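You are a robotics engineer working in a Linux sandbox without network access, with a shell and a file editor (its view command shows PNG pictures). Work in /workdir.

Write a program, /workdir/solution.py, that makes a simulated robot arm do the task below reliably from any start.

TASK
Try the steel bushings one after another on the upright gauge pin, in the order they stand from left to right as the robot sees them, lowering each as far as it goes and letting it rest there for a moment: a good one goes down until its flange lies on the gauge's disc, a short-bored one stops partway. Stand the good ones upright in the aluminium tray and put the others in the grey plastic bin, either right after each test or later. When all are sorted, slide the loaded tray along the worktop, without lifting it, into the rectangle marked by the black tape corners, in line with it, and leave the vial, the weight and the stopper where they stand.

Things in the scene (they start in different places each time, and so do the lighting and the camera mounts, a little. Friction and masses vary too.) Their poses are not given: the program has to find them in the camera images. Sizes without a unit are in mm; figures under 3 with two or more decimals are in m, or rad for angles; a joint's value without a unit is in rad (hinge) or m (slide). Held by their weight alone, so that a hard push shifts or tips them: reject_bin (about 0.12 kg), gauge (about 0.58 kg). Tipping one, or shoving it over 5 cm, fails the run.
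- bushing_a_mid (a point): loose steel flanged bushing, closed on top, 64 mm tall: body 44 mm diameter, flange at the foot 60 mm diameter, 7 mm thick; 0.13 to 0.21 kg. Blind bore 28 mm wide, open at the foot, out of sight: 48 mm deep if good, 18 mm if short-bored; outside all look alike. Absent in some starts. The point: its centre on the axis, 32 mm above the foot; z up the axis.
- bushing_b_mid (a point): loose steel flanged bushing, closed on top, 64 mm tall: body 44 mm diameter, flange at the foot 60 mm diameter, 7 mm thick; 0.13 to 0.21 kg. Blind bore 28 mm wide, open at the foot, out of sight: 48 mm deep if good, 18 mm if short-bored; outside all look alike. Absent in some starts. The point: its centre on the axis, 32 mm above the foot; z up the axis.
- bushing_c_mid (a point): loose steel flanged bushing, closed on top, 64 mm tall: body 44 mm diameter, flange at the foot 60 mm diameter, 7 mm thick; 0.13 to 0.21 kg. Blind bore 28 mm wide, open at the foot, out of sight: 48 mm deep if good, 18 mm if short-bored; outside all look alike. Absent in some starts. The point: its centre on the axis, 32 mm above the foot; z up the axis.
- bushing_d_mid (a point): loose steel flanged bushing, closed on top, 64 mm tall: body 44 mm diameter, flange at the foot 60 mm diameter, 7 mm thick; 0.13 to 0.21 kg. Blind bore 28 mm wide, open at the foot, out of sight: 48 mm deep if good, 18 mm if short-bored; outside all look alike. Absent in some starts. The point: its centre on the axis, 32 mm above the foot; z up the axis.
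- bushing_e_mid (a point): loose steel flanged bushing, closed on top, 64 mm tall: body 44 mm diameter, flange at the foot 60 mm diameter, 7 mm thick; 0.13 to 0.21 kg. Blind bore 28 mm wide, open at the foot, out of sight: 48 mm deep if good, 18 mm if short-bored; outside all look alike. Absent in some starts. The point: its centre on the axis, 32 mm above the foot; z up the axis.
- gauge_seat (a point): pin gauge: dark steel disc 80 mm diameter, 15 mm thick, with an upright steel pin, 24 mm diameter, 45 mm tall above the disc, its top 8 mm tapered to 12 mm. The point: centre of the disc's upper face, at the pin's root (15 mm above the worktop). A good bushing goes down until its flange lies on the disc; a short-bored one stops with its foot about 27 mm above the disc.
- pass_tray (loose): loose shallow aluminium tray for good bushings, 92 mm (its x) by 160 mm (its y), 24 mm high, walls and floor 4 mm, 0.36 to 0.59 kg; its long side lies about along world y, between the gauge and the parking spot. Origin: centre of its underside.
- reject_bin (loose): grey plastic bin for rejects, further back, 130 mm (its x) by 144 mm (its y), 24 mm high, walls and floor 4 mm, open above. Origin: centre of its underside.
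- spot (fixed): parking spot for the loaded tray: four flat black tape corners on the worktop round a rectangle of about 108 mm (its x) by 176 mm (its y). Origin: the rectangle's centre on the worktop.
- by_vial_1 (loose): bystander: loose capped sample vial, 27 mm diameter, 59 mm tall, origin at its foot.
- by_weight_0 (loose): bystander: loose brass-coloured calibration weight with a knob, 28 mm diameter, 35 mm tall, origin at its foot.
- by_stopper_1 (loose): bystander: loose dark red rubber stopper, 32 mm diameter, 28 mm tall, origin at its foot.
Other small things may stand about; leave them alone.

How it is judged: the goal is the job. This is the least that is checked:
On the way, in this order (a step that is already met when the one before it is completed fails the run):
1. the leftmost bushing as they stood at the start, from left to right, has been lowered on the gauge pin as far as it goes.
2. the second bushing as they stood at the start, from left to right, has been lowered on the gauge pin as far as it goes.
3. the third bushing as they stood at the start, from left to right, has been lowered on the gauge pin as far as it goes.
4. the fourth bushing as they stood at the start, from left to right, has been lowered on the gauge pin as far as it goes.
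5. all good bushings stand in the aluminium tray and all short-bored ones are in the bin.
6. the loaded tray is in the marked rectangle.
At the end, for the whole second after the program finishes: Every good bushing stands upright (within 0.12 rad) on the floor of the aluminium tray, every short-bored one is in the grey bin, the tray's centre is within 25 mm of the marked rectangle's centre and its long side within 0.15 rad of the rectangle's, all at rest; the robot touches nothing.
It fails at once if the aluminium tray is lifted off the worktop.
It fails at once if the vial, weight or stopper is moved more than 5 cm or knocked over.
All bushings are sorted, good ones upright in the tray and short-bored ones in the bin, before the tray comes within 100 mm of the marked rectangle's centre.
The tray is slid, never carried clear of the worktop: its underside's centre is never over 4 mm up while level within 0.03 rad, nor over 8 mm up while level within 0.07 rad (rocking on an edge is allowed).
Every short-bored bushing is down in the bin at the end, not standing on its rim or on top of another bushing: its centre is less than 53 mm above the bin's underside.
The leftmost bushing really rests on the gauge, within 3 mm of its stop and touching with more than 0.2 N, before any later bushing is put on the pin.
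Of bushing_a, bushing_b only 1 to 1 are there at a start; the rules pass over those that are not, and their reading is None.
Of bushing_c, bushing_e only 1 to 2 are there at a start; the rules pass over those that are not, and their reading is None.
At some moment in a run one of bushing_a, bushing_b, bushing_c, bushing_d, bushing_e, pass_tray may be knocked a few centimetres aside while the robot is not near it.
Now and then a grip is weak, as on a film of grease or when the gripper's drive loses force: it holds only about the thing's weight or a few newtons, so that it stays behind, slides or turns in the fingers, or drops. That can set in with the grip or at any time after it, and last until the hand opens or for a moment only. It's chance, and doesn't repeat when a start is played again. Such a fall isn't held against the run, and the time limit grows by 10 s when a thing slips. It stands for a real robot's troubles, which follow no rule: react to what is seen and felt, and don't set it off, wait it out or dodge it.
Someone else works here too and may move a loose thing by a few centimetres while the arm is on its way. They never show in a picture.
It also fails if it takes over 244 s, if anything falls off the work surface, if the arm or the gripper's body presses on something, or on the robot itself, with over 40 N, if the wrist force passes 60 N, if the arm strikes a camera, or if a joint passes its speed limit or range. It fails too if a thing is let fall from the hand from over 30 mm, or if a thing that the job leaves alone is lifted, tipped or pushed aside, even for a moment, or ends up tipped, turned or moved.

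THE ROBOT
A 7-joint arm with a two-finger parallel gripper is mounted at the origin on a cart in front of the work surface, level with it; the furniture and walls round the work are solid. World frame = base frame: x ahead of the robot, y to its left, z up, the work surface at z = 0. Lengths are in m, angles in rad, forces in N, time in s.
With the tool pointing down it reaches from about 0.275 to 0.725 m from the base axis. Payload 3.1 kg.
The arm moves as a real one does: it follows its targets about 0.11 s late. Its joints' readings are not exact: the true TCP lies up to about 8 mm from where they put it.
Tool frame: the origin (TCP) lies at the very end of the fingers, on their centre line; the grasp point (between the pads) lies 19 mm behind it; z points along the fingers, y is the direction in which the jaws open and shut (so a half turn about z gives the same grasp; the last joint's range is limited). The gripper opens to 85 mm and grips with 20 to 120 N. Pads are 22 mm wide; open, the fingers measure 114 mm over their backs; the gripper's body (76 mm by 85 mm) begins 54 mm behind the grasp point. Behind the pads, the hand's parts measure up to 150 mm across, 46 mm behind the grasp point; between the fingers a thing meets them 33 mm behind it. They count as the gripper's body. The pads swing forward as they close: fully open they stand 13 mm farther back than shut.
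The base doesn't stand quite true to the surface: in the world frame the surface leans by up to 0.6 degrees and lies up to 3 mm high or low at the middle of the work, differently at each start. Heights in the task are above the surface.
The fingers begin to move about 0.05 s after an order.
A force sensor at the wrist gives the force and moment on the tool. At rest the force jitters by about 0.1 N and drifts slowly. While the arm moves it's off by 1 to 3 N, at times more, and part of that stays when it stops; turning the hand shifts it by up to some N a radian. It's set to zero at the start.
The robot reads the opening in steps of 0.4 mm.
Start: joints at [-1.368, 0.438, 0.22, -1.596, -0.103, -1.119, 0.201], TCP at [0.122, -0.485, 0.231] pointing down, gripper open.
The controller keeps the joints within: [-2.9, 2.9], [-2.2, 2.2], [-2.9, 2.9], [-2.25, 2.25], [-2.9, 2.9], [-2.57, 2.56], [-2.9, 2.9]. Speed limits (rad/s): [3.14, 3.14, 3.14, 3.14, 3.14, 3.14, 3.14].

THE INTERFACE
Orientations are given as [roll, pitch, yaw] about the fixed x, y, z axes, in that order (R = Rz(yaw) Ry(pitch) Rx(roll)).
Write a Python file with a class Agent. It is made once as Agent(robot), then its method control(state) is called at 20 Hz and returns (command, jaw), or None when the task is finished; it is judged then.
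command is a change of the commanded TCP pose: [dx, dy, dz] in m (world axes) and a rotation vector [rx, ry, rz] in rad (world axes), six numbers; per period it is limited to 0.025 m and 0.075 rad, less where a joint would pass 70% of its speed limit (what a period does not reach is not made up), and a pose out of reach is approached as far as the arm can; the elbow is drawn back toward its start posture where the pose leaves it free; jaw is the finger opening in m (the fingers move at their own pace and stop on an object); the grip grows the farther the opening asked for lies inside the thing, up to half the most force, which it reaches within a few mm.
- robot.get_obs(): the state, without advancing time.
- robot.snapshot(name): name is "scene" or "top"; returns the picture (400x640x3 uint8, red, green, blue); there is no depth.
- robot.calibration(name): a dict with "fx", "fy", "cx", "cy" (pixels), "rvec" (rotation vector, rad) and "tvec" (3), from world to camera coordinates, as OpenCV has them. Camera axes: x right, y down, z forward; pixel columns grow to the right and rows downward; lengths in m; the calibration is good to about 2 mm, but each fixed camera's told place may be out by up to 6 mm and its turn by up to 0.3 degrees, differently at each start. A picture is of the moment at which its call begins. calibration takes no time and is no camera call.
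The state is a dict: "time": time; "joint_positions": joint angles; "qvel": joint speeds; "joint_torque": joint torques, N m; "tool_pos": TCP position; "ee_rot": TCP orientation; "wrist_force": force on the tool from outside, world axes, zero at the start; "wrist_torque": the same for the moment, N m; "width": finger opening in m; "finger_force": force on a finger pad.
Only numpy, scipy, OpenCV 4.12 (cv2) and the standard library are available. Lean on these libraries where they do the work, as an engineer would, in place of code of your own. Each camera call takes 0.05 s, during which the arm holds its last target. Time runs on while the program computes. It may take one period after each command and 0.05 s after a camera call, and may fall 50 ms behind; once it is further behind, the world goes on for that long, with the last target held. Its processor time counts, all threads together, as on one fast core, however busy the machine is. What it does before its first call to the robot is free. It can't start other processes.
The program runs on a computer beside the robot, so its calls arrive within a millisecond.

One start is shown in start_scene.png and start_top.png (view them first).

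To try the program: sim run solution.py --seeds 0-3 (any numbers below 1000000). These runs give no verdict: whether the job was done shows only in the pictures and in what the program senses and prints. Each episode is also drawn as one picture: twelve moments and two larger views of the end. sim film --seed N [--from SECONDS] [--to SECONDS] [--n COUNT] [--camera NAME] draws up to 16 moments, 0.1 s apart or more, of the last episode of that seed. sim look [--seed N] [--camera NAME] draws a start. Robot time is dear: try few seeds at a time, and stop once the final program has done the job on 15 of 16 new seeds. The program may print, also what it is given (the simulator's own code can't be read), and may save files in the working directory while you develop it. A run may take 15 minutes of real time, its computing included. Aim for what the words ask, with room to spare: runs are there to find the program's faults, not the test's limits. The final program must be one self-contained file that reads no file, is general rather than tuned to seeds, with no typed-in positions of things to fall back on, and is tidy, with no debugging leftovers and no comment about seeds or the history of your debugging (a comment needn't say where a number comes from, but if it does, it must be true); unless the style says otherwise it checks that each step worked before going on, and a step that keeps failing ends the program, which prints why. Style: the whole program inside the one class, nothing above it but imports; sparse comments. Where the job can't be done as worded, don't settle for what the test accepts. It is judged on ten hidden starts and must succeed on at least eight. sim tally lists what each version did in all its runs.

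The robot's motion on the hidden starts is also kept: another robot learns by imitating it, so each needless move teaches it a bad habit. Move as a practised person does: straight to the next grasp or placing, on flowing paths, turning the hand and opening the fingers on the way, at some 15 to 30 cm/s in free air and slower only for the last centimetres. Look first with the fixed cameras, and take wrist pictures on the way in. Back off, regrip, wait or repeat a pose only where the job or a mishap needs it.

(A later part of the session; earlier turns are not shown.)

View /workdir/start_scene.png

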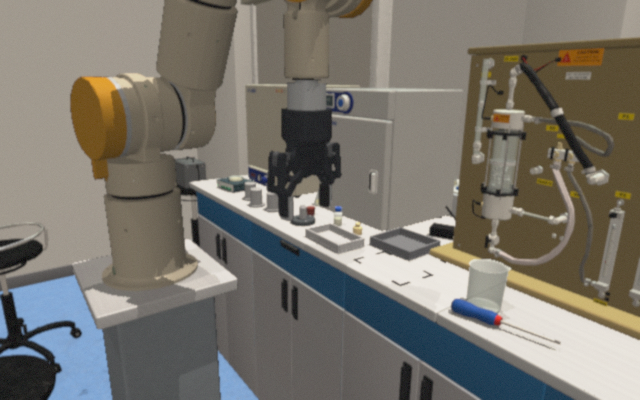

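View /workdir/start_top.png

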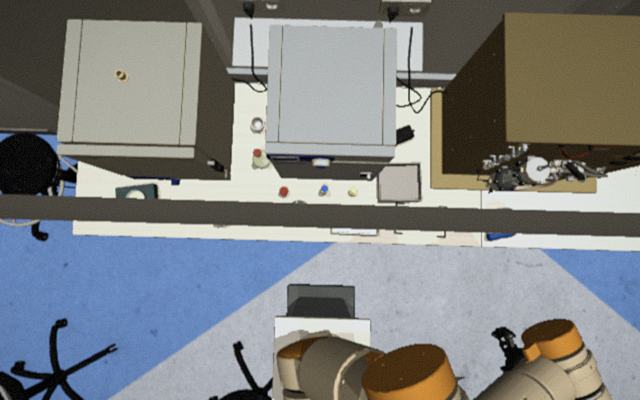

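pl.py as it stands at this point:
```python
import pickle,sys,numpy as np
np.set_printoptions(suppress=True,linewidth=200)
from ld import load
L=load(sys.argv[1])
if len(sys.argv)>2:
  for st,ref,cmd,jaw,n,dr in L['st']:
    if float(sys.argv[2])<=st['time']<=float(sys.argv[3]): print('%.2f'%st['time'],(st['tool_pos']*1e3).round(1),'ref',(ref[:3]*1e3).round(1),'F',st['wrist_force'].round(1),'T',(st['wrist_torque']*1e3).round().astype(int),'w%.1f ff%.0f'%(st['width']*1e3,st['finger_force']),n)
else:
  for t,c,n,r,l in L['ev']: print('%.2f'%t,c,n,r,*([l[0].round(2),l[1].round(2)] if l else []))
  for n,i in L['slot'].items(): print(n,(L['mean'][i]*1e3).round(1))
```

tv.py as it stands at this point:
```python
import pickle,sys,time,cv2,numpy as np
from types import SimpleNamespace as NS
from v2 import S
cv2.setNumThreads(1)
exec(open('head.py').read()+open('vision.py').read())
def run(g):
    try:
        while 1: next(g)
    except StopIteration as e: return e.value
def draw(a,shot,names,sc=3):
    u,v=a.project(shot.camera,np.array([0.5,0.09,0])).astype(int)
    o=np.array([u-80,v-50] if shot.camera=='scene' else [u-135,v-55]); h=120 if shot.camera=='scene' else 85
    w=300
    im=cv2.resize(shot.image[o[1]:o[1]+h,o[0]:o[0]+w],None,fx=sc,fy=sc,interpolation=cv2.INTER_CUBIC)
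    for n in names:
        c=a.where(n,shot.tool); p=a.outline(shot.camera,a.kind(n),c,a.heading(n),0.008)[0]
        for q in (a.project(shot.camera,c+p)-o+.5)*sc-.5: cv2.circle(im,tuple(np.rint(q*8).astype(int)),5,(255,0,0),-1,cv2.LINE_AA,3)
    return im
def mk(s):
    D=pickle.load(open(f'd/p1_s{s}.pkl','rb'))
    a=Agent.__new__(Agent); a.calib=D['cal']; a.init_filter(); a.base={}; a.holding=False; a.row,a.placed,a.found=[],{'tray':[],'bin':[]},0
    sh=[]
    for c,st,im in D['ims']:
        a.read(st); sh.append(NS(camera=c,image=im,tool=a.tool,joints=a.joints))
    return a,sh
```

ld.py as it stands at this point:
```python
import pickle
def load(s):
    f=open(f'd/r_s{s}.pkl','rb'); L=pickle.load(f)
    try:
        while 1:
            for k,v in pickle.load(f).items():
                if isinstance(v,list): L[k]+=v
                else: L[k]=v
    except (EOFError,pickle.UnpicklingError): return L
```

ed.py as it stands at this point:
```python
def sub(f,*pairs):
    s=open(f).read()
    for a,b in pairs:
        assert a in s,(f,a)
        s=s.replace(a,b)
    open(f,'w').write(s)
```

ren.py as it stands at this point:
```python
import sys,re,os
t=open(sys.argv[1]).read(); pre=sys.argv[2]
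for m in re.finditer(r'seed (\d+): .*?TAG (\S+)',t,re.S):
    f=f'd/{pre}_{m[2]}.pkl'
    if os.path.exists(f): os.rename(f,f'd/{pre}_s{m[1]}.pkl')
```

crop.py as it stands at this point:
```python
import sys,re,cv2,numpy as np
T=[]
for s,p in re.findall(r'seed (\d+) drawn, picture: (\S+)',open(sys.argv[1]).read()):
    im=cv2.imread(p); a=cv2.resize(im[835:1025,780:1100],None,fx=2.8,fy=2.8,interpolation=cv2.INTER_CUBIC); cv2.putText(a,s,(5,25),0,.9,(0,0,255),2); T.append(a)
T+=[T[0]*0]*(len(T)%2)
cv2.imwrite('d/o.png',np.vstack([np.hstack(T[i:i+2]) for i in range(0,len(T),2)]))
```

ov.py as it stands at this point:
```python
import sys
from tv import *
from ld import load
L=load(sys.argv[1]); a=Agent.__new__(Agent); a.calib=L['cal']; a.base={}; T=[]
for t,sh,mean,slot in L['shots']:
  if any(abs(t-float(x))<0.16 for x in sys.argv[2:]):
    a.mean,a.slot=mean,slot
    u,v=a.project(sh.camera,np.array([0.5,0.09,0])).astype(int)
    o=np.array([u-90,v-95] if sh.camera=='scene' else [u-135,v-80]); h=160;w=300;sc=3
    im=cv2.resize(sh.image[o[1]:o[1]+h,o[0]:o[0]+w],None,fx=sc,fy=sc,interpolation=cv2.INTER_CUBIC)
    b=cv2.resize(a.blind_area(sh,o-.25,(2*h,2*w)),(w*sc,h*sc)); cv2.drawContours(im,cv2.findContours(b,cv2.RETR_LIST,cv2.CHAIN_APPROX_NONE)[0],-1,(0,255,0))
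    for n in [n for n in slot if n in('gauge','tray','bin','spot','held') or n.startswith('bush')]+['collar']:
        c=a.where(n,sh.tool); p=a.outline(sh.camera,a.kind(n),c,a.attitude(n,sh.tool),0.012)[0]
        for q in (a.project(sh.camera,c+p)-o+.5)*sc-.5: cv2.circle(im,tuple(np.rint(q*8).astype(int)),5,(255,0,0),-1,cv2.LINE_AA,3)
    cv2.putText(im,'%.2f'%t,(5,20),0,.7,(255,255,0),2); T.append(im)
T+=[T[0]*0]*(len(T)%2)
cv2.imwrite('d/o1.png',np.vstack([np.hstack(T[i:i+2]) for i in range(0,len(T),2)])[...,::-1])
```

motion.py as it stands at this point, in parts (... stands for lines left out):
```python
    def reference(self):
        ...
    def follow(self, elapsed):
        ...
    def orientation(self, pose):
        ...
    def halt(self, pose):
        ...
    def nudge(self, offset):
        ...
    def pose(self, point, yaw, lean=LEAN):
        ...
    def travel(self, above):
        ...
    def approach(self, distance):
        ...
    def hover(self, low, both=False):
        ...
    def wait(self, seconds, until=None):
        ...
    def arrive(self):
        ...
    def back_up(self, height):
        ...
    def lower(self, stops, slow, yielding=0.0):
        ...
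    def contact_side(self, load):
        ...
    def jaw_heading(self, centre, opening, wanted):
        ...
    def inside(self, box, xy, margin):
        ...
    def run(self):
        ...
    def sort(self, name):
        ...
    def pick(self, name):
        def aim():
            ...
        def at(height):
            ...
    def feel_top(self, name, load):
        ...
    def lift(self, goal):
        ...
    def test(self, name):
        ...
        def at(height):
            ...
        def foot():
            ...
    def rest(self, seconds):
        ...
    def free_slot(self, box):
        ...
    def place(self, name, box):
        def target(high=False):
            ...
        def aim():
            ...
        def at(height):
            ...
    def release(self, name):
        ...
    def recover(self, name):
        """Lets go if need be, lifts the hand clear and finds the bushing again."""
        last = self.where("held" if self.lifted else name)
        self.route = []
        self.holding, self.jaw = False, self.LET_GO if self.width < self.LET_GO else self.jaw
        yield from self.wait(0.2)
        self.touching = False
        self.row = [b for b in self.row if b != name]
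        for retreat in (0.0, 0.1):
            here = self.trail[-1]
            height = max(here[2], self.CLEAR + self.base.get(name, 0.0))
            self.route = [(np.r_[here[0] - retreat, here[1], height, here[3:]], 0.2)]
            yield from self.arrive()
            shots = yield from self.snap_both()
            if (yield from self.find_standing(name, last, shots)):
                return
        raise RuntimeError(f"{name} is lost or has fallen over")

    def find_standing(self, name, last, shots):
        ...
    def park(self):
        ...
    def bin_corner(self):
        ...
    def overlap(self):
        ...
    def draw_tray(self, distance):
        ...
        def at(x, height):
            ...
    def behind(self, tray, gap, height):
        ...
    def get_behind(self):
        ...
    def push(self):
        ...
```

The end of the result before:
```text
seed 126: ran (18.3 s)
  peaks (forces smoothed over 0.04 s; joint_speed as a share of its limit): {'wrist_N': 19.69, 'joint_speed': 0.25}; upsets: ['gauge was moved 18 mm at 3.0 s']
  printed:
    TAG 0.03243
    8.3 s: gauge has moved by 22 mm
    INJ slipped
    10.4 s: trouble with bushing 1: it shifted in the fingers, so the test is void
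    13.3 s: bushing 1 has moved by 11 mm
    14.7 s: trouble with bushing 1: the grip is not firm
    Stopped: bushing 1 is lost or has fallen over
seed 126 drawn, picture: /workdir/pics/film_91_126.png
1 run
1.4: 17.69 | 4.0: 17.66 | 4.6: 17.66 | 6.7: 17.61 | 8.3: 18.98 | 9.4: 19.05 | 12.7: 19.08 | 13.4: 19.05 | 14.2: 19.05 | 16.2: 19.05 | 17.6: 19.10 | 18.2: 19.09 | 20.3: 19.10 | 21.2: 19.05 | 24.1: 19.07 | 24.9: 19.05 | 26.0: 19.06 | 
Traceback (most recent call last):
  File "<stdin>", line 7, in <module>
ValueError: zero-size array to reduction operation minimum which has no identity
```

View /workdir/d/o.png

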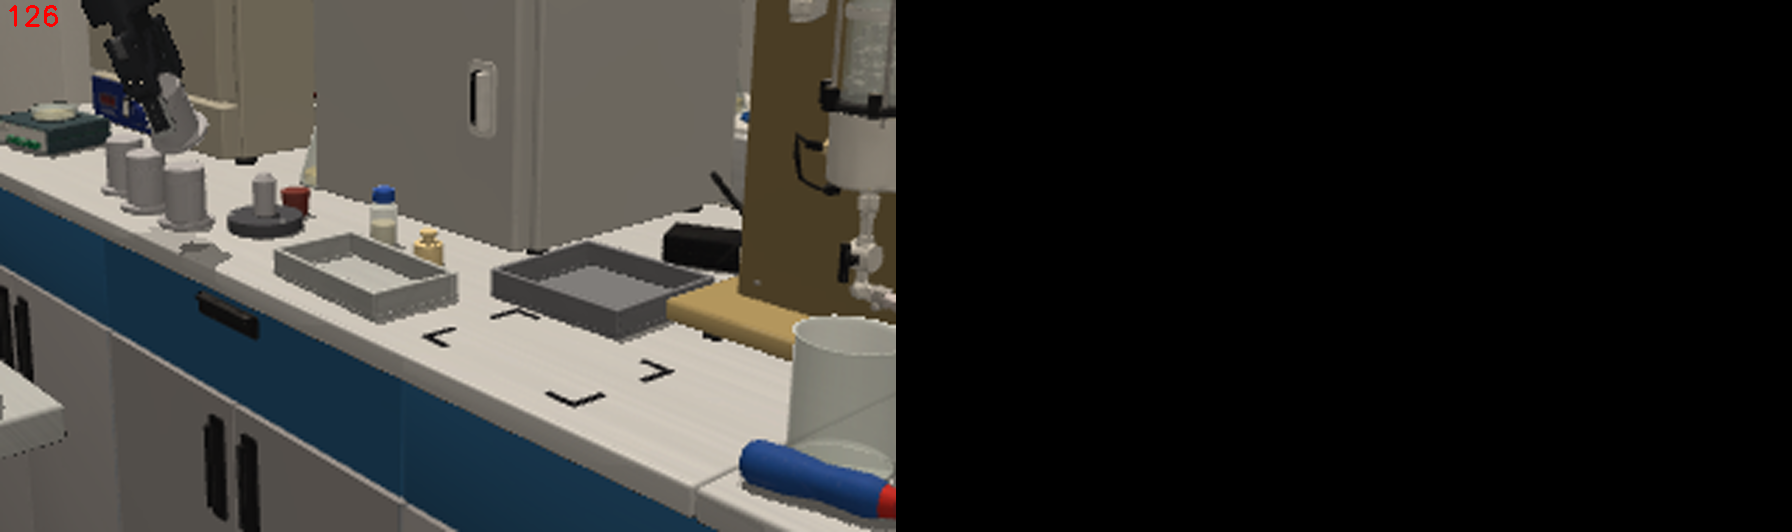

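```bash
cd /workdir; python3 pl.py 126 | awk '$1>10'; python3 pl.py 126 10.2 15 | awk 'NR%3==0'; python3 - <<'E'
from tv import *
from ld import load
exec(open('solution.py').read())
L=load(126); a=Agent.__new__(Agent); a.calib=L['cal']; a.base={}; T=[]
for t,sh,a.mean,a.slot in L['shots']:
  if 10<t<14.5 and sh.camera=='scene':
    c=a.where('gauge'); print(t,a.get('gauge'),a.get('bushing 1'))
    o=a.project('scene',c).astype(int)-[24,50]; k=9
    im=cv2.resize(sh.image[o[1]:o[1]+60,o[0]:o[0]+48],None,fx=k,fy=k,interpolation=cv2.INTER_CUBIC)
    cc=c+[0,0,.042]
    for q in (a.project('scene',cc+a.outline('scene','bushing',cc,np.eye(3),0.007)[0])-o+.5)*k: cv2.circle(im,q.astype(int),2,(255,0,0),-1)
    T.append(im)
cv2.imwrite('d/o1.png',np.hstack(T)[...,::-1])
E
```

View /workdir/d/o1.png

```text
10.45 scene collar True [ 0.15 -0.22  0.  ] [0.37 0.34 0.89]
10.45 scene held True [ 0.68 -0.75  0.  ] [0.42 0.45 0.89]
12.60 scene bushing 1 True [0.49 0.65 0.  ] [1.68 0.58 0.89]
12.60 top bushing 1 True [-1.26 -0.06  0.  ] [1.02 0.75 0.89]
13.35 scene collar True [-0.05 -0.12  0.  ] [0.35 0.33 0.89]
13.35 scene bushing 1 True [-0.42 -0.53  0.  ] [2.57 0.78 0.89]
13.35 top bushing 1 True [1.37 0.5  0.  ] [1.21 0.87 0.89]
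scene [ 1.9 -0.6 -2.2 -1.7 -4.2  0.2]
top [-1.   1.1  0.1  2.3  1.2  0.6]
worktop [ 1.2  1.3 -6.4]
arm [ 0.4  2.8 -0.2  2.  -1.9 -0.8 -0.2  0.4  0.9]
held [  0.    6.1 -30.7]
before [511.8 123.2   0. ]
bin [ 618.5 -260.3   13.6]
tray [478.7 -96.  -42.2]
gauge [515.3 118.5]
spot [ 493.9 -312.2  -32.4]
bushing 1 [509.3 112.5]
bushing 2 [485.3 354.1]
bushing 3 [464.4 265.9]
bushing 4 [464.5 185.6]
10.30 [521.6 111.2  72.5] ref [520.6 110.8  72.5] F [-0.6 -1.7  1.7] T [-265  194  -93] w42.2 ff61 sort/test/snap_both/snap/snap
10.55 [521.4 112.3  72.9] ref [520.6 110.8  72.5] F [-0.2 -0.1  0.2] T [222 245   4] w48.2 ff0 sort/recover/wait
10.70 [521.4 111.8  73.3] ref [520.6 110.8  74. ] F [-0.3 -0.1  0. ] T [222 252  -2] w53.9 ff0 sort/recover/arrive
10.85 [519.9 110.2  73.4] ref [520.6 110.8  87.8] F [ 0.4 -0.2  0.3] T [268 215  12] w53.9 ff0 sort/recover/arrive/wait
11.00 [518.2 108.9  85.4] ref [520.6 110.8 102.9] F [-0.9 -0.1 -0.3] T [227 258 -17] w53.9 ff0 sort/recover/arrive/wait
11.15 [521.7 113.1 104.2] ref [520.6 110.8 105. ] F [-0.   0.2  1.6] T [233 200  10] w53.9 ff0 sort/recover/arrive/wait
11.35 [521.6 111.7 105.8] ref [520.6 110.8 105. ] F [ 0.1 -0.2  0.5] T [233 227   1] w53.9 ff0 sort/recover/find_standing/search
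11.55 [520.8 111.4 104.7] ref [516.7 110.8 106.7] F [-0.3  0.1  0.2] T [247 256  -2] w53.9 ff0 sort/recover/arrive
11.70 [516.8 105.9 104.6] ref [497.3 110.8 114.8] F [ 2.  -0.7  0.5] T [200  47  29] w53.9 ff0 sort/recover/arrive
11.85 [495.6 105.5 110.7] ref [469.9 110.8 126.3] F [1.4 0.6 0.3] T [252 202   9] w53.9 ff0 sort/recover/arrive
12.00 [469.  106.8 123.5] ref [442.6 110.8 137.7] F [ 0.3  0.2 -0.2] T [248 242   0] w53.9 ff0 sort/recover/arrive/wait
12.15 [443.  108.5 135.4] ref [424.1 110.8 145.5] F [-0.5  0.3  0.1] T [218 272  -9] w53.9 ff0 sort/recover/arrive/wait
12.30 [425.3 110.2 143.8] ref [420.6 110.8 147. ] F [-1.3  0.3  0.4] T [212 308 -36] w53.9 ff0 sort/recover/arrive/wait
12.50 [421.8 110.3 145.7] ref [420.6 110.8 147. ] F [-0.3 -0.3 -0.4] T [217 267 -19] w53.9 ff0 sort/recover/find_standing/search
12.70 [421.3 109.9 145.9] ref [425.8 111.1 145.6] F [-0.3  0.1  0.3] T [236 240  -3] w59.8 ff0 sort/pick/hover/approach
12.85 [424.3 110.3 146.7] ref [451.  112.3 138.6] F [-1.8 -0.   1.2] T [199 369 -38] w80.6 ff0 sort/pick/hover/approach
13.00 [449.9 114.5 140.9] ref [486.5 114.  128.8] F [-1.   0.2  1.1] T [244 277  -8] w82.0 ff0 sort/pick/hover/approach
13.15 [484.3 115.3 130.1] ref [511.8 115.2 120.5] F [-0.7  1.4  0.7] T [234 209   5] w82.0 ff0 sort/pick/hover/snap_both/snap/snap
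13.40 [514.9 114.  116. ] ref [516.4 113.3 107.9] F [0.5 1.  0.5] T [242 189  11] w82.0 ff0 sort/pick/lower
13.55 [517.4 116.8 108.6] ref [514.5 106.8  99.3] F [ 0.   1.9 -0.4] T [325 234  26] w82.0 ff0 sort/pick/lower
13.70 [514.9 107.   99.5] ref [513.9 104.6  85. ] F [-0.5  0.2  0.7] T [222 249  -8] w82.0 ff0 sort/pick/lower
13.85 [514.  102.4  84.9] ref [513.9 104.6  73.8] F [ 1.  -0.1 -0.2] T [207 243  -9] w82.0 ff0 sort/pick/lower
14.00 [513.5 104.3  72.9] ref [513.9 104.6  65.2] F [-0.1  0.5  0.4] T [248 253  -9] w82.0 ff0 sort/pick/lower
14.15 [514.  104.8  65.9] ref [513.9 104.6  55.1] F [-1.6 -0.3 -0.2] T [127 321 -41] w82.0 ff0 sort/pick/lower
14.30 [513.8 104.9  55.9] ref [513.9 104.6  46.6] F [-0.4 -0.5 -0.2] T [234 247   6] w82.0 ff0 sort/pick/lower
14.45 [511.7 103.8  46.3] ref [513.9 104.6  44.5] F [-0.1 -0.5 -0.1] T [249 245  -6] w82.0 ff0 sort/pick/wait
14.60 [513.  103.5  45.8] ref [513.9 104.6  44.5] F [-2.1 -3.6  4.3] T [-406  460 -220] w70.8 ff68 sort/pick/wait
14.75 [514.7 105.   46.3] ref [513.9 104.6  44.5] F [-0.2 -1.1  0.3] T [ 33 346 -66] w70.8 ff68 sort/recover/wait
14.90 [514.7 105.1  46.2] ref [513.9 104.6  44.7] F [-2.1 -1.2  3.1] T [-160  467 -176] w70.8 ff69 sort/recover/arrive
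10.45 [0.51544253 0.1186048 ] [0.46740539 0.43840712]
11.4 [0.51515034 0.11829228] [0.46709671 0.43811794]
12.55 [0.51515034 0.11829228] [0.52115034 0.12429228]
13.35 [0.51546222 0.1188774 ] [0.51180921 0.12325458]
```

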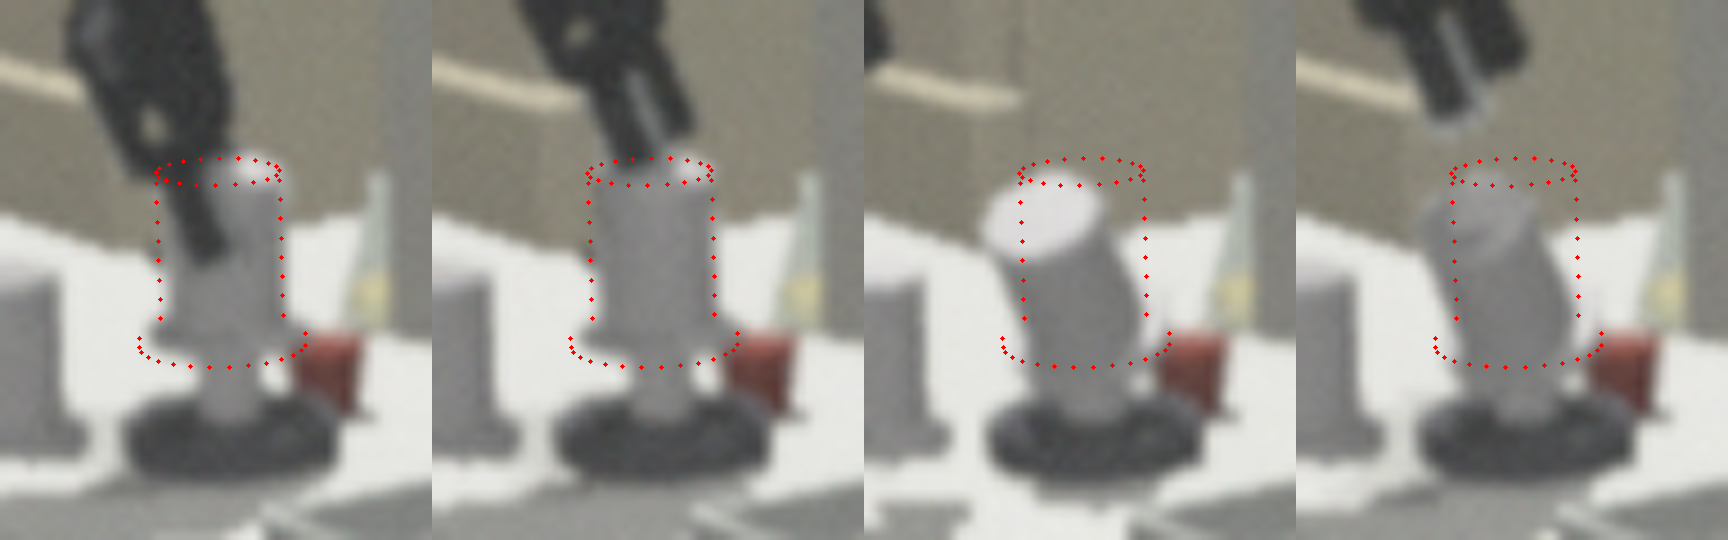

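```bash
cd /workdir; python3 - <<'E'
from ed import sub
sub('motion.py',
('''        self.holding, self.jaw = False, self.LET_GO if self.width < self.LET_GO else self.jaw
''','''        self.holding, self.jaw = False, np.clip(self.width + 0.014, self.LET_GO, self.OPEN)
'''),
('''        for retreat in (0.0, 0.1):
            here = self.trail[-1]
            height = max(here[2], self.CLEAR + self.base.get(name, 0.0))
            self.route = [(np.r_[here[0] - retreat, here[1], height, here[3:]], 0.2)]
''','''        on_pin = np.linalg.norm(last[:2] - self.get("gauge")) < 0.05
        height = max(self.trail[-1][2], self.CLEAR + (self.SHORT_STOP if on_pin else self.WALL))
        for retreat in (0.0, 0.1):
            here = self.trail[-1]
            self.route = [(np.r_[here[0] - retreat, here[1], height, here[3:]], 0.2)]
'''))
E
sed -i 's/(1, 8)/(1, 5, 9)/' inj2.py
cat head.py vision.py motion.py dev.py inj2.py > injrun.py; sim run injrun.py --seeds 126,128 > log.txt; python3 ren.py log.txt r; cat log.txt | tee -a alllogs.txt; python3 crop.py log.txt
```

View /workdir/d/o.png

```text
seed 126: ran (90.15 s)
  peaks (forces smoothed over 0.04 s; joint_speed as a share of its limit): {'wrist_N': 34.51, 'joint_speed': 0.57}; upsets: ['gauge was moved 18 mm at 3.0 s', 'bushing_b knocked at 22.0 s']
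  printed:
    TAG 0.03243
    8.3 s: gauge has moved by 22 mm
    INJ slipped
    10.4 s: trouble with bushing 1: it shifted in the fingers, so the test is void
    14.1 s: gauge has moved by 11 mm
    16.3 s: bushing 1 is short-bored
    23.9 s: bushing 2 has moved by 13 mm
    INJ slipped
    29.1 s: trouble with bushing 2: it shifted in the fingers, so the test is void
    37.0 s: bin has moved by 23 mm
    37.1 s: bushing 2 is short-bored
    INJ slipped
    50.7 s: trouble with bushing 3: it shifted in the fingers, so the test is void
    57.9 s: bushing 3 is good
    67.8 s: bushing 4 is short-bored
    77.5 s: drawing the tray clear of the bin
    79.2 s: bushing 3 has moved by 31 mm
    84.5 s: bin has moved by 40 mm
    88.8 s: tray parked, 2 mm and 0.04 rad off
seed 128: ran (62.5 s)
  peaks (forces smoothed over 0.04 s; joint_speed as a share of its limit): {'wrist_N': 29.68, 'joint_speed': 0.59}
  printed:
    TAG 0.04607
    INJ slipped
    10.2 s: trouble with bushing 1: it shifted in the fingers, so the test is void
    15.0 s: bushing 1 stuck 60 mm up; trying again
    16.6 s: bushing 1 stuck 58 mm up; trying again
    INJ slipped
    19.0 s: bushing 1 is short-bored
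    19.0 s: trouble with bushing 1: the grip is giving way
    INJ slipped
    35.0 s: bushing 2 is short-bored
    35.0 s: trouble with bushing 2: the grip is giving way
    51.5 s: bushing 3 is good
    61.2 s: tray parked, 3 mm and 0.01 rad off
seed 126 drawn, picture: /workdir/pics/film_93_126.png
seed 128 drawn, picture: /workdir/pics/film_93_128.png
2 run
```

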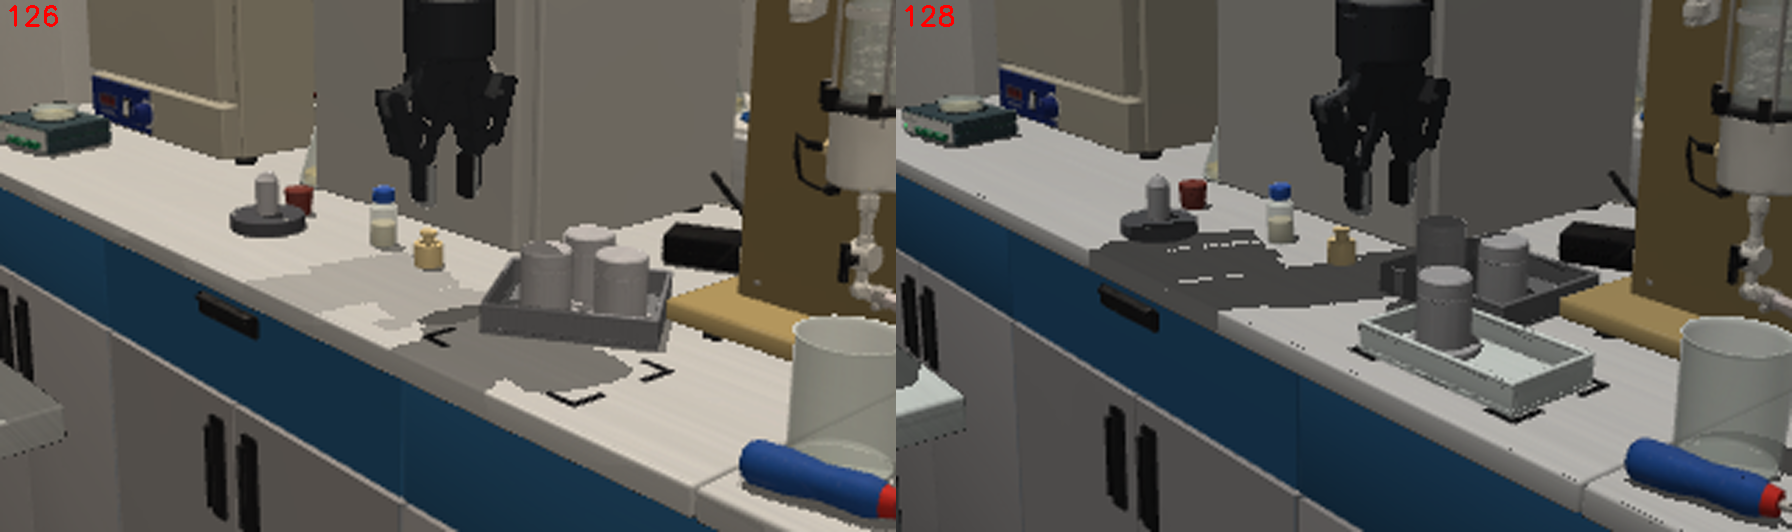

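```bash
cd /workdir; python3 pl.py 126 | awk '$1>66' | grep -v -e collar -e held; python3 pl.py 126 73.5 90 | awk 'NR%5==0'; python3 ov.py 126 73.9 74.2 79.1 84.3 87.5 87.8; python3 - <<'E'
from ld import load
import numpy as np
np.set_printoptions(suppress=True,precision=1,linewidth=200)
L=load(126)
for t,sh,m,sl in L['shots']:
    if (t>66 or t<5 or 36<t<40) and 'tray' in sl and sh.camera=='scene': print('%.1f'%t,*[(n,m[sl[n]][:3]*1e3) for n in('tray','bin','spot')])
E
```

View /workdir/d/o1.png

```text
67.55 scene bin True [0.77 0.03 0.01] [3.09 1.16 0.06]
67.55 top bin True [-0.35  0.93 -0.01] [0.91 0.92 0.02]
67.60 scene bushing 1 True [-0.17  0.72  0.  ] [3.09 1.02 0.89]
67.60 top bushing 1 True [-0.92 -1.68  0.  ] [0.71 0.69 0.89]
67.65 scene bushing 2 True [0.24 0.24 0.  ] [3.06 0.98 0.89]
67.65 top bushing 2 False
70.20 scene bin True [-0.48  0.06  0.06] [3.07 1.15 0.06]
74.15 scene tray True [-0.34  0.23 -0.02] [2.87 1.07 0.06]
74.15 top tray True [-0.84 -0.5   0.03] [1.03 0.94 0.03]
74.25 scene bin True [ 1.   -0.01  0.01] [3.08 1.15 0.06]
74.25 top bin True [-0.3   1.05 -0.01] [0.9  0.91 0.02]
76.55 scene tray True [-4.33  1.92  0.01] [3.69 1.36 0.1 ]
79.15 scene bushing 3 True [-0.11  0.11  0.  ] [2.98 0.99 0.89]
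79.15 top bushing 3 False
84.40 scene tray True [-0.19  0.42 -0.  ] [3.05 1.19 0.06]
84.40 top tray True [-1.09  1.15  0.03] [0.98 0.87 0.03]
84.50 scene bin True [-0.1   0.11  0.09] [3.11 1.18 0.06]
84.50 top bin True [0.55 0.51 0.01] [0.85 0.88 0.02]
87.95 scene tray True [ 2.59  0.17 -0.04] [4.13 1.63 0.1 ]
scene [ 2.4 -0.2 -4.4 -1.8 -4.2  0.8]
top [-1.2  0.9  0.8  3.3  0.1  3.9]
worktop [ 0.3 -0.1 -4.1]
arm [ 1.9  6.  -0.8  3.3 10.  -1.1  2.1 -3.3  0.5]
before [ 601.7 -266.5  211. ]
bin [ 576.4 -271.5  585.7]
tray [ 495.2 -312.6  -67.6]
gauge [525.6 124.4]
spot [ 493.4 -312.5  -32.5]
bushing 1 [ 540.9 -265.7]
bushing 2 [ 604.1 -261.8]
bushing 3 [ 481.6 -316.5]
bushing 4 [ 575.  -316.6]
73.70 [485.2 -86.  110.5] ref [481.3 -46.5 106.2] F [-0.1 -0.6  0.9] T [63 50 -4] w40.1 ff0 park/hover/approach
73.95 [481.4 -24.8 109. ] ref [478.3   5.1 101.3] F [-1.1 -1.2  0.2] T [52 10 -1] w40.1 ff0 park/hover/snap_both/snap/snap
74.30 [480.5   9.4  95.4] ref [478.2   6.4  83.7] F [-0.2  0.8  0.1] T [82  2 -7] w40.1 ff0 park/push/get_behind/lower
74.55 [477.6   5.9  74.3] ref [478.3   6.2  57.1] F [-0.  -1.4  0.2] T [-10   3   1] w40.1 ff0 park/push/get_behind/lower
74.80 [476.5   5.1  42.9] ref [478.3   6.2  32.6] F [-0.9 -0.4 -0.2] T [ 4 -5  0] w40.1 ff0 park/push/get_behind/lower
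75.05 [477.9   5.3  28. ] ref [478.3   6.2  21. ] F [-0.2  0.1  0.3] T [-5 -8 -1] w40.1 ff0 park/push/get_behind/lower
75.30 [478.    5.9  17.4] ref [478.3   6.2  12.8] F [ 0.  -0.5  0.2] T [9 1 0] w40.1 ff0 park/push/get_behind/lower
75.55 [478.    5.8  12.5] ref [478.2   3.9  12.2] F [0.2 0.  0.4] T [ 12 -17  -1] w40.1 ff0 park/push
75.80 [476.1  -0.4  10.4] ref [477.6  -8.   12.2] F [-0.8 -0.6 -0.8] T [14 13  1] w40.1 ff0 park/push
76.05 [478.  -15.3  12.8] ref [478.5 -33.1  12.4] F [ 0.2  2.6 -1.8] T [340  26 -13] w40.1 ff1 park/push
76.30 [479.4 -46.2  13.2] ref [480.2 -65.6  12.6] F [-1.7  3.8  3.6] T [816 293 -94] w40.1 ff2 park/push
76.60 [480.1 -49.6  13.5] ref [478.8 -46.5  13.6] F [-0.4  0.7 -0.1] T [58 48  3] w40.1 ff0 park/push/arrive
76.85 [480.2 -43.9  19.2] ref [478.8 -38.4  39.4] F [ 0.2 -0.7 -1.3] T [ -3 -31   1] w40.1 ff0 park/push/arrive
77.10 [476.8 -35.5  58.8] ref [478.8 -34.3  87.5] F [ 0.1 -0.  -0.5] T [-3 41  3] w40.1 ff0 park/push/arrive/wait
77.35 [478.7 -32.1 100.7] ref [478.8 -32.9 105. ] F [ 0.3 -0.7  1.5] T [ 4 20  3] w40.1 ff0 park/push/arrive/wait
77.60 [479.9 -30.8 103.9] ref [479.  -36.  105.2] F [-0.4 -0.6  0.5] T [ 10 -15   6] w53.2 ff0 park/draw_tray/pick/hover/approach
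77.85 [479.8 -44.5 104.7] ref [480.  -51.4 106.2] F [-0.9 -0.6 -0.3] T [-39  44   3] w82.0 ff0 park/draw_tray/pick/hover/approach
78.10 [480.3 -59.8 103.9] ref [481.  -68.2 107.3] F [-1.   0.5  0. ] T [97 14  1] w82.0 ff0 park/draw_tray/pick/hover/approach
78.35 [481.7 -76.4 105.3] ref [482.  -85.  108.4] F [ 0.3 -0.1 -0.8] T [147  54  -3] w82.0 ff0 park/draw_tray/pick/hover/approach
78.60 [483.1 -93.1 106.8] ref [ 483.1 -101.9  109.5] F [ 0.4  0.2 -0.4] T [192 106   0] w82.0 ff0 park/draw_tray/pick/hover/approach
78.85 [ 486.6 -109.4  111.7] ref [ 484.  -117.6  110.1] F [0.  0.1 0.4] T [224 170  -3] w82.0 ff0 park/draw_tray/pick/hover/wait
79.20 [ 486.2 -121.9  104.7] ref [ 483.8 -122.2   94.7] F [-0.1 -0.1  1.1] T [170 247 -12] w82.0 ff0 park/draw_tray/pick/lower
79.45 [ 481.2 -124.8   89.5] ref [ 471.9 -137.5   89.1] F [-0.1  0.4 -0.5] T [237 219   6] w82.0 ff0 park/draw_tray/pick/lower
79.70 [ 467.8 -141.3   84.7] ref [ 465.3 -145.9   72.3] F [-0.5 -0.6  0.6] T [187 248 -14] w82.0 ff0 park/draw_tray/pick/lower
79.95 [ 460.  -147.9   62.2] ref [ 465.3 -145.9   56.5] F [-0.7 -0.5  0.1] T [229 309 -20] w82.0 ff0 park/draw_tray/pick/lower
80.20 [ 465.9 -146.3   50.7] ref [ 465.3 -145.9   40. ] F [-0.6  0.5 -0.4] T [231 231  -4] w82.0 ff0 park/draw_tray/pick/lower
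80.45 [ 464.9 -147.    37.1] ref [ 465.3 -145.9   34.9] F [-0.2 -0.3 -0.4] T [231 261  -2] w82.0 ff0 park/draw_tray/pick/wait
80.70 [ 467.5 -144.3   35.7] ref [ 465.3 -145.9   34.9] F [1.1 0.8 0.8] T [272 132  36] w47.5 ff0 park/draw_tray/pick/wait
80.95 [ 467.  -144.7   35.7] ref [ 465.2 -146.3   35.8] F [-2.   3.  21.6] T [-280 -426    3] w42.6 ff63 park/draw_tray/arrive
81.20 [ 464.9 -145.8   36. ] ref [ 460.6 -159.2   39.4] F [-0.2  1.1 -2.3] T [378 343  17] w42.6 ff61 park/draw_tray/arrive
81.45 [ 455.7 -165.    39.6] ref [ 448.3 -167.5   39.8] F [ 0.1 -1.2 -1.5] T [240 345 -27] w42.6 ff61 park/draw_tray/arrive
81.70 [ 441.8 -167.6   39.8] ref [ 434.4 -166.7   39.8] F [ 1.3 -0.7 -1.5] T [261 118  19] w42.6 ff61 park/draw_tray/arrive/wait
81.95 [ 430.5 -167.7   40. ] ref [ 431.1 -166.5   39.8] F [ 0.1 -0.3 -2.2] T [283 212  18] w42.6 ff61 park/draw_tray/arrive/wait
82.20 [ 429.6 -166.6   39.8] ref [ 433.2 -166.6   38.5] F [ 0.1 -0.7 -1.8] T [216 215   4] w42.6 ff61 park/draw_tray/lower
82.45 [ 436.2 -164.6   39.5] ref [ 434.1 -166.7   33.8] F [ 0.3 -0.3 -1.4] T [302 275  16] w42.6 ff61 park/draw_tray/lower
82.70 [ 435.8 -165.6   35.8] ref [ 434.1 -166.7   35.9] F [-4.   4.1 29.8] T [-612 -379    8] w42.6 ff64 park/draw_tray/wait
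82.95 [ 432.7 -165.    34.2] ref [ 434.1 -166.7   40.1] F [-0.5  0.4 -0.7] T [280 280   2] w53.9 ff0 park/hover/approach
83.20 [ 432.2 -167.5   51.2] ref [ 434.1 -166.5   80.6] F [-1.7 -1.4 -0.4] T [174 277 -22] w53.9 ff0 park/hover/approach
83.45 [ 432.1 -165.6   96.5] ref [ 435.5 -148.8  106.1] F [-0.7 -1.2  1.4] T [164 248 -28] w53.9 ff0 park/hover/approach
83.70 [ 437.9 -135.7  109.7] ref [ 438.4 -112.8  106.4] F [ 0.4  1.  -0.8] T [266 129  15] w40.1 ff0 park/hover/approach
83.95 [441.  -98.5 110.1] ref [441.3 -76.6 106.4] F [-0.7 -0.1 -0.4] T [174  51  13] w40.1 ff0 park/hover/approach
84.20 [442.4 -63.5 107.5] ref [443.8 -45.7 101.5] F [ 0.5 -0.4  0.9] T [ 44 -11   7] w40.1 ff0 park/hover/snap_both/snap/snap
84.55 [447.7 -43.5  97. ] ref [444.5 -45.2  84.9] F [ 0.4  0.  -0.4] T [ 16 -32  -1] w40.1 ff0 park/push/get_behind/lower
84.80 [444.4 -47.4  81.1] ref [459.1 -54.8  80.4] F [-1.5  0.4 -0.2] T [ 30 181   2] w40.1 ff0 park/push/get_behind/lower
85.05 [462.9 -59.8  74.1] ref [466.6 -59.7  57. ] F [ 0.1 -1.1  0.6] T [-64 -69  -3] w40.1 ff0 park/push/get_behind/lower
85.30 [466.7 -59.4  44.2] ref [466.6 -59.7  32.6] F [-0.4 -0.8 -0.4] T [ 5 11  4] w40.1 ff0 park/push/get_behind/lower
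85.55 [466.6 -60.2  28.6] ref [466.6 -59.7  21.1] F [-0.8 -0.1  0.2] T [-2 -4 -4] w40.1 ff0 park/push/get_behind/lower
85.80 [466.5 -59.9  17.6] ref [466.6 -59.7  12.9] F [ 0.1 -0.4  0.2] T [ 4 -1 -3] w40.1 ff0 park/push/get_behind/lower
86.05 [465.6 -60.   11.9] ref [465.8 -61.9  12.3] F [-0.4 -0.3 -0.5] T [ 0 -7  3] w40.1 ff0 park/push
86.30 [463.8 -65.8  11.8] ref [462.3 -73.2  12.3] F [-0.5 -0.1 -0.1] T [18 -3 -7] w40.1 ff0 park/push
86.55 [462.8 -80.3  13.5] ref [464.5 -97.8  12.5] F [-0.6  3.3  2.2] T [440  89 -60] w40.1 ff1 park/push
86.80 [ 465.5 -110.5   12.6] ref [ 470.3 -129.8   12.7] F [-0.9  0.7  1.2] T [271  60 -32] w40.1 ff1 park/push
87.05 [ 472.2 -142.4   13.9] ref [ 476.  -161.7   12.8] F [-0.2  1.1 -0.7] T [283  77 -35] w40.1 ff1 park/push
87.30 [ 479.4 -174.4   16.3] ref [ 481.8 -193.7   13. ] F [-0.6  2.5 -0.2] T [474 120 -67] w40.1 ff1 park/push
87.55 [ 484.7 -205.9   15.9] ref [ 487.  -222.4   13.2] F [-0.1  2.8  0.4] T [517  89 -73] w40.1 ff1 park/push
87.80 [ 486.9 -223.1   14.4] ref [ 486.8 -220.    13.2] F [-8.7 17.3 23.2] T [3433 1272  281] w40.1 ff11 park/push/wait
88.10 [ 486.  -221.6   12.3] ref [ 486.8 -215.3   19.3] F [0.  0.  0.3] T [94 29 15] w40.1 ff0 park/push/arrive
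88.35 [ 487.3 -210.8   30.1] ref [ 486.8 -208.7   59.5] F [-0.3 -0.7 -1.7] T [34 14  2] w40.1 ff0 park/push/arrive
88.60 [ 485.8 -205.4   78.2] ref [ 486.8 -205.4  100.4] F [-0.7  1.2  0.6] T [18 38  1] w40.1 ff0 park/push/arrive/wait
88.85 [ 489.  -201.6  103.8] ref [ 486.8 -205.   105. ] F [0.1 0.2 0.7] T [ 34 -23   2] w40.1 ff0 
4.0 ('tray', array([478.3, -95.5, -42.2])) ('bin', array([ 618.1, -259.7,   13.6])) ('spot', array([ 493.6, -311.7,  -32.3]))
4.6 ('tray', array([478.2, -95.5, -42.2])) ('bin', array([ 618.1, -259.7,   13.5])) ('spot', array([ 493.5, -311.7,  -32.3]))
36.9 ('tray', array([477.9, -96.5, -42.2])) ('bin', array([ 618. , -261.4,   14.7])) ('spot', array([ 493.1, -313. ,  -32.3]))
37.5 ('tray', array([477.5, -95.4, -42.2])) ('bin', array([ 600.8, -265.8,  205.5])) ('spot', array([ 492.8, -311.9,  -32.2]))
39.7 ('tray', array([477.4, -95.5, -42.2])) ('bin', array([ 600.7, -265.9,  205.5])) ('spot', array([ 492.7, -312. ,  -32.2]))
67.4 ('tray', array([477.6, -95.3, -47.9])) ('bin', array([ 601. , -266. ,  205.6])) ('spot', array([ 492.8, -312.1,  -32.3]))
68.2 ('tray', array([477.7, -95.6, -47.9])) ('bin', array([ 601.2, -266.5,  208.4])) ('spot', array([ 492.9, -312.6,  -32.2]))
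70.2 ('tray', array([477.7, -95.6, -47.9])) ('bin', array([ 601.1, -266.5,  208.4])) ('spot', array([ 492.9, -312.6,  -32.2]))
72.0 ('tray', array([477.5, -95.6, -47.9])) ('bin', array([ 600.9, -266.6,  208.4])) ('spot', array([ 492.6, -312.6,  -32.2]))
74.1 ('tray', array([477.5, -95.6, -47.9])) ('bin', array([ 600.9, -266.6,  208.4])) ('spot', array([ 492.6, -312.6,  -32.2]))
76.5 ('tray', array([ 478.5, -145.2,  -53.6])) ('bin', array([ 601.1, -266.9,  211. ])) ('spot', array([ 492.7, -312.8,  -32.4]))
79.1 ('tray', array([ 461.4, -147.6,  -48.9])) ('bin', array([ 601.3, -266.8,  211. ])) ('spot', array([ 492.9, -312.7,  -32.3]))
84.3 ('tray', array([ 443.5, -146.7,  -48.9])) ('bin', array([ 601.3, -266.8,  211. ])) ('spot', array([ 492.9, -312.7,  -32.3]))
88.0 ('tray', array([ 491.2, -307.9,  -28.6])) ('bin', array([ 576.4, -271.5,  585.7])) ('spot', array([ 493.4, -312.5,  -32.5]))
```

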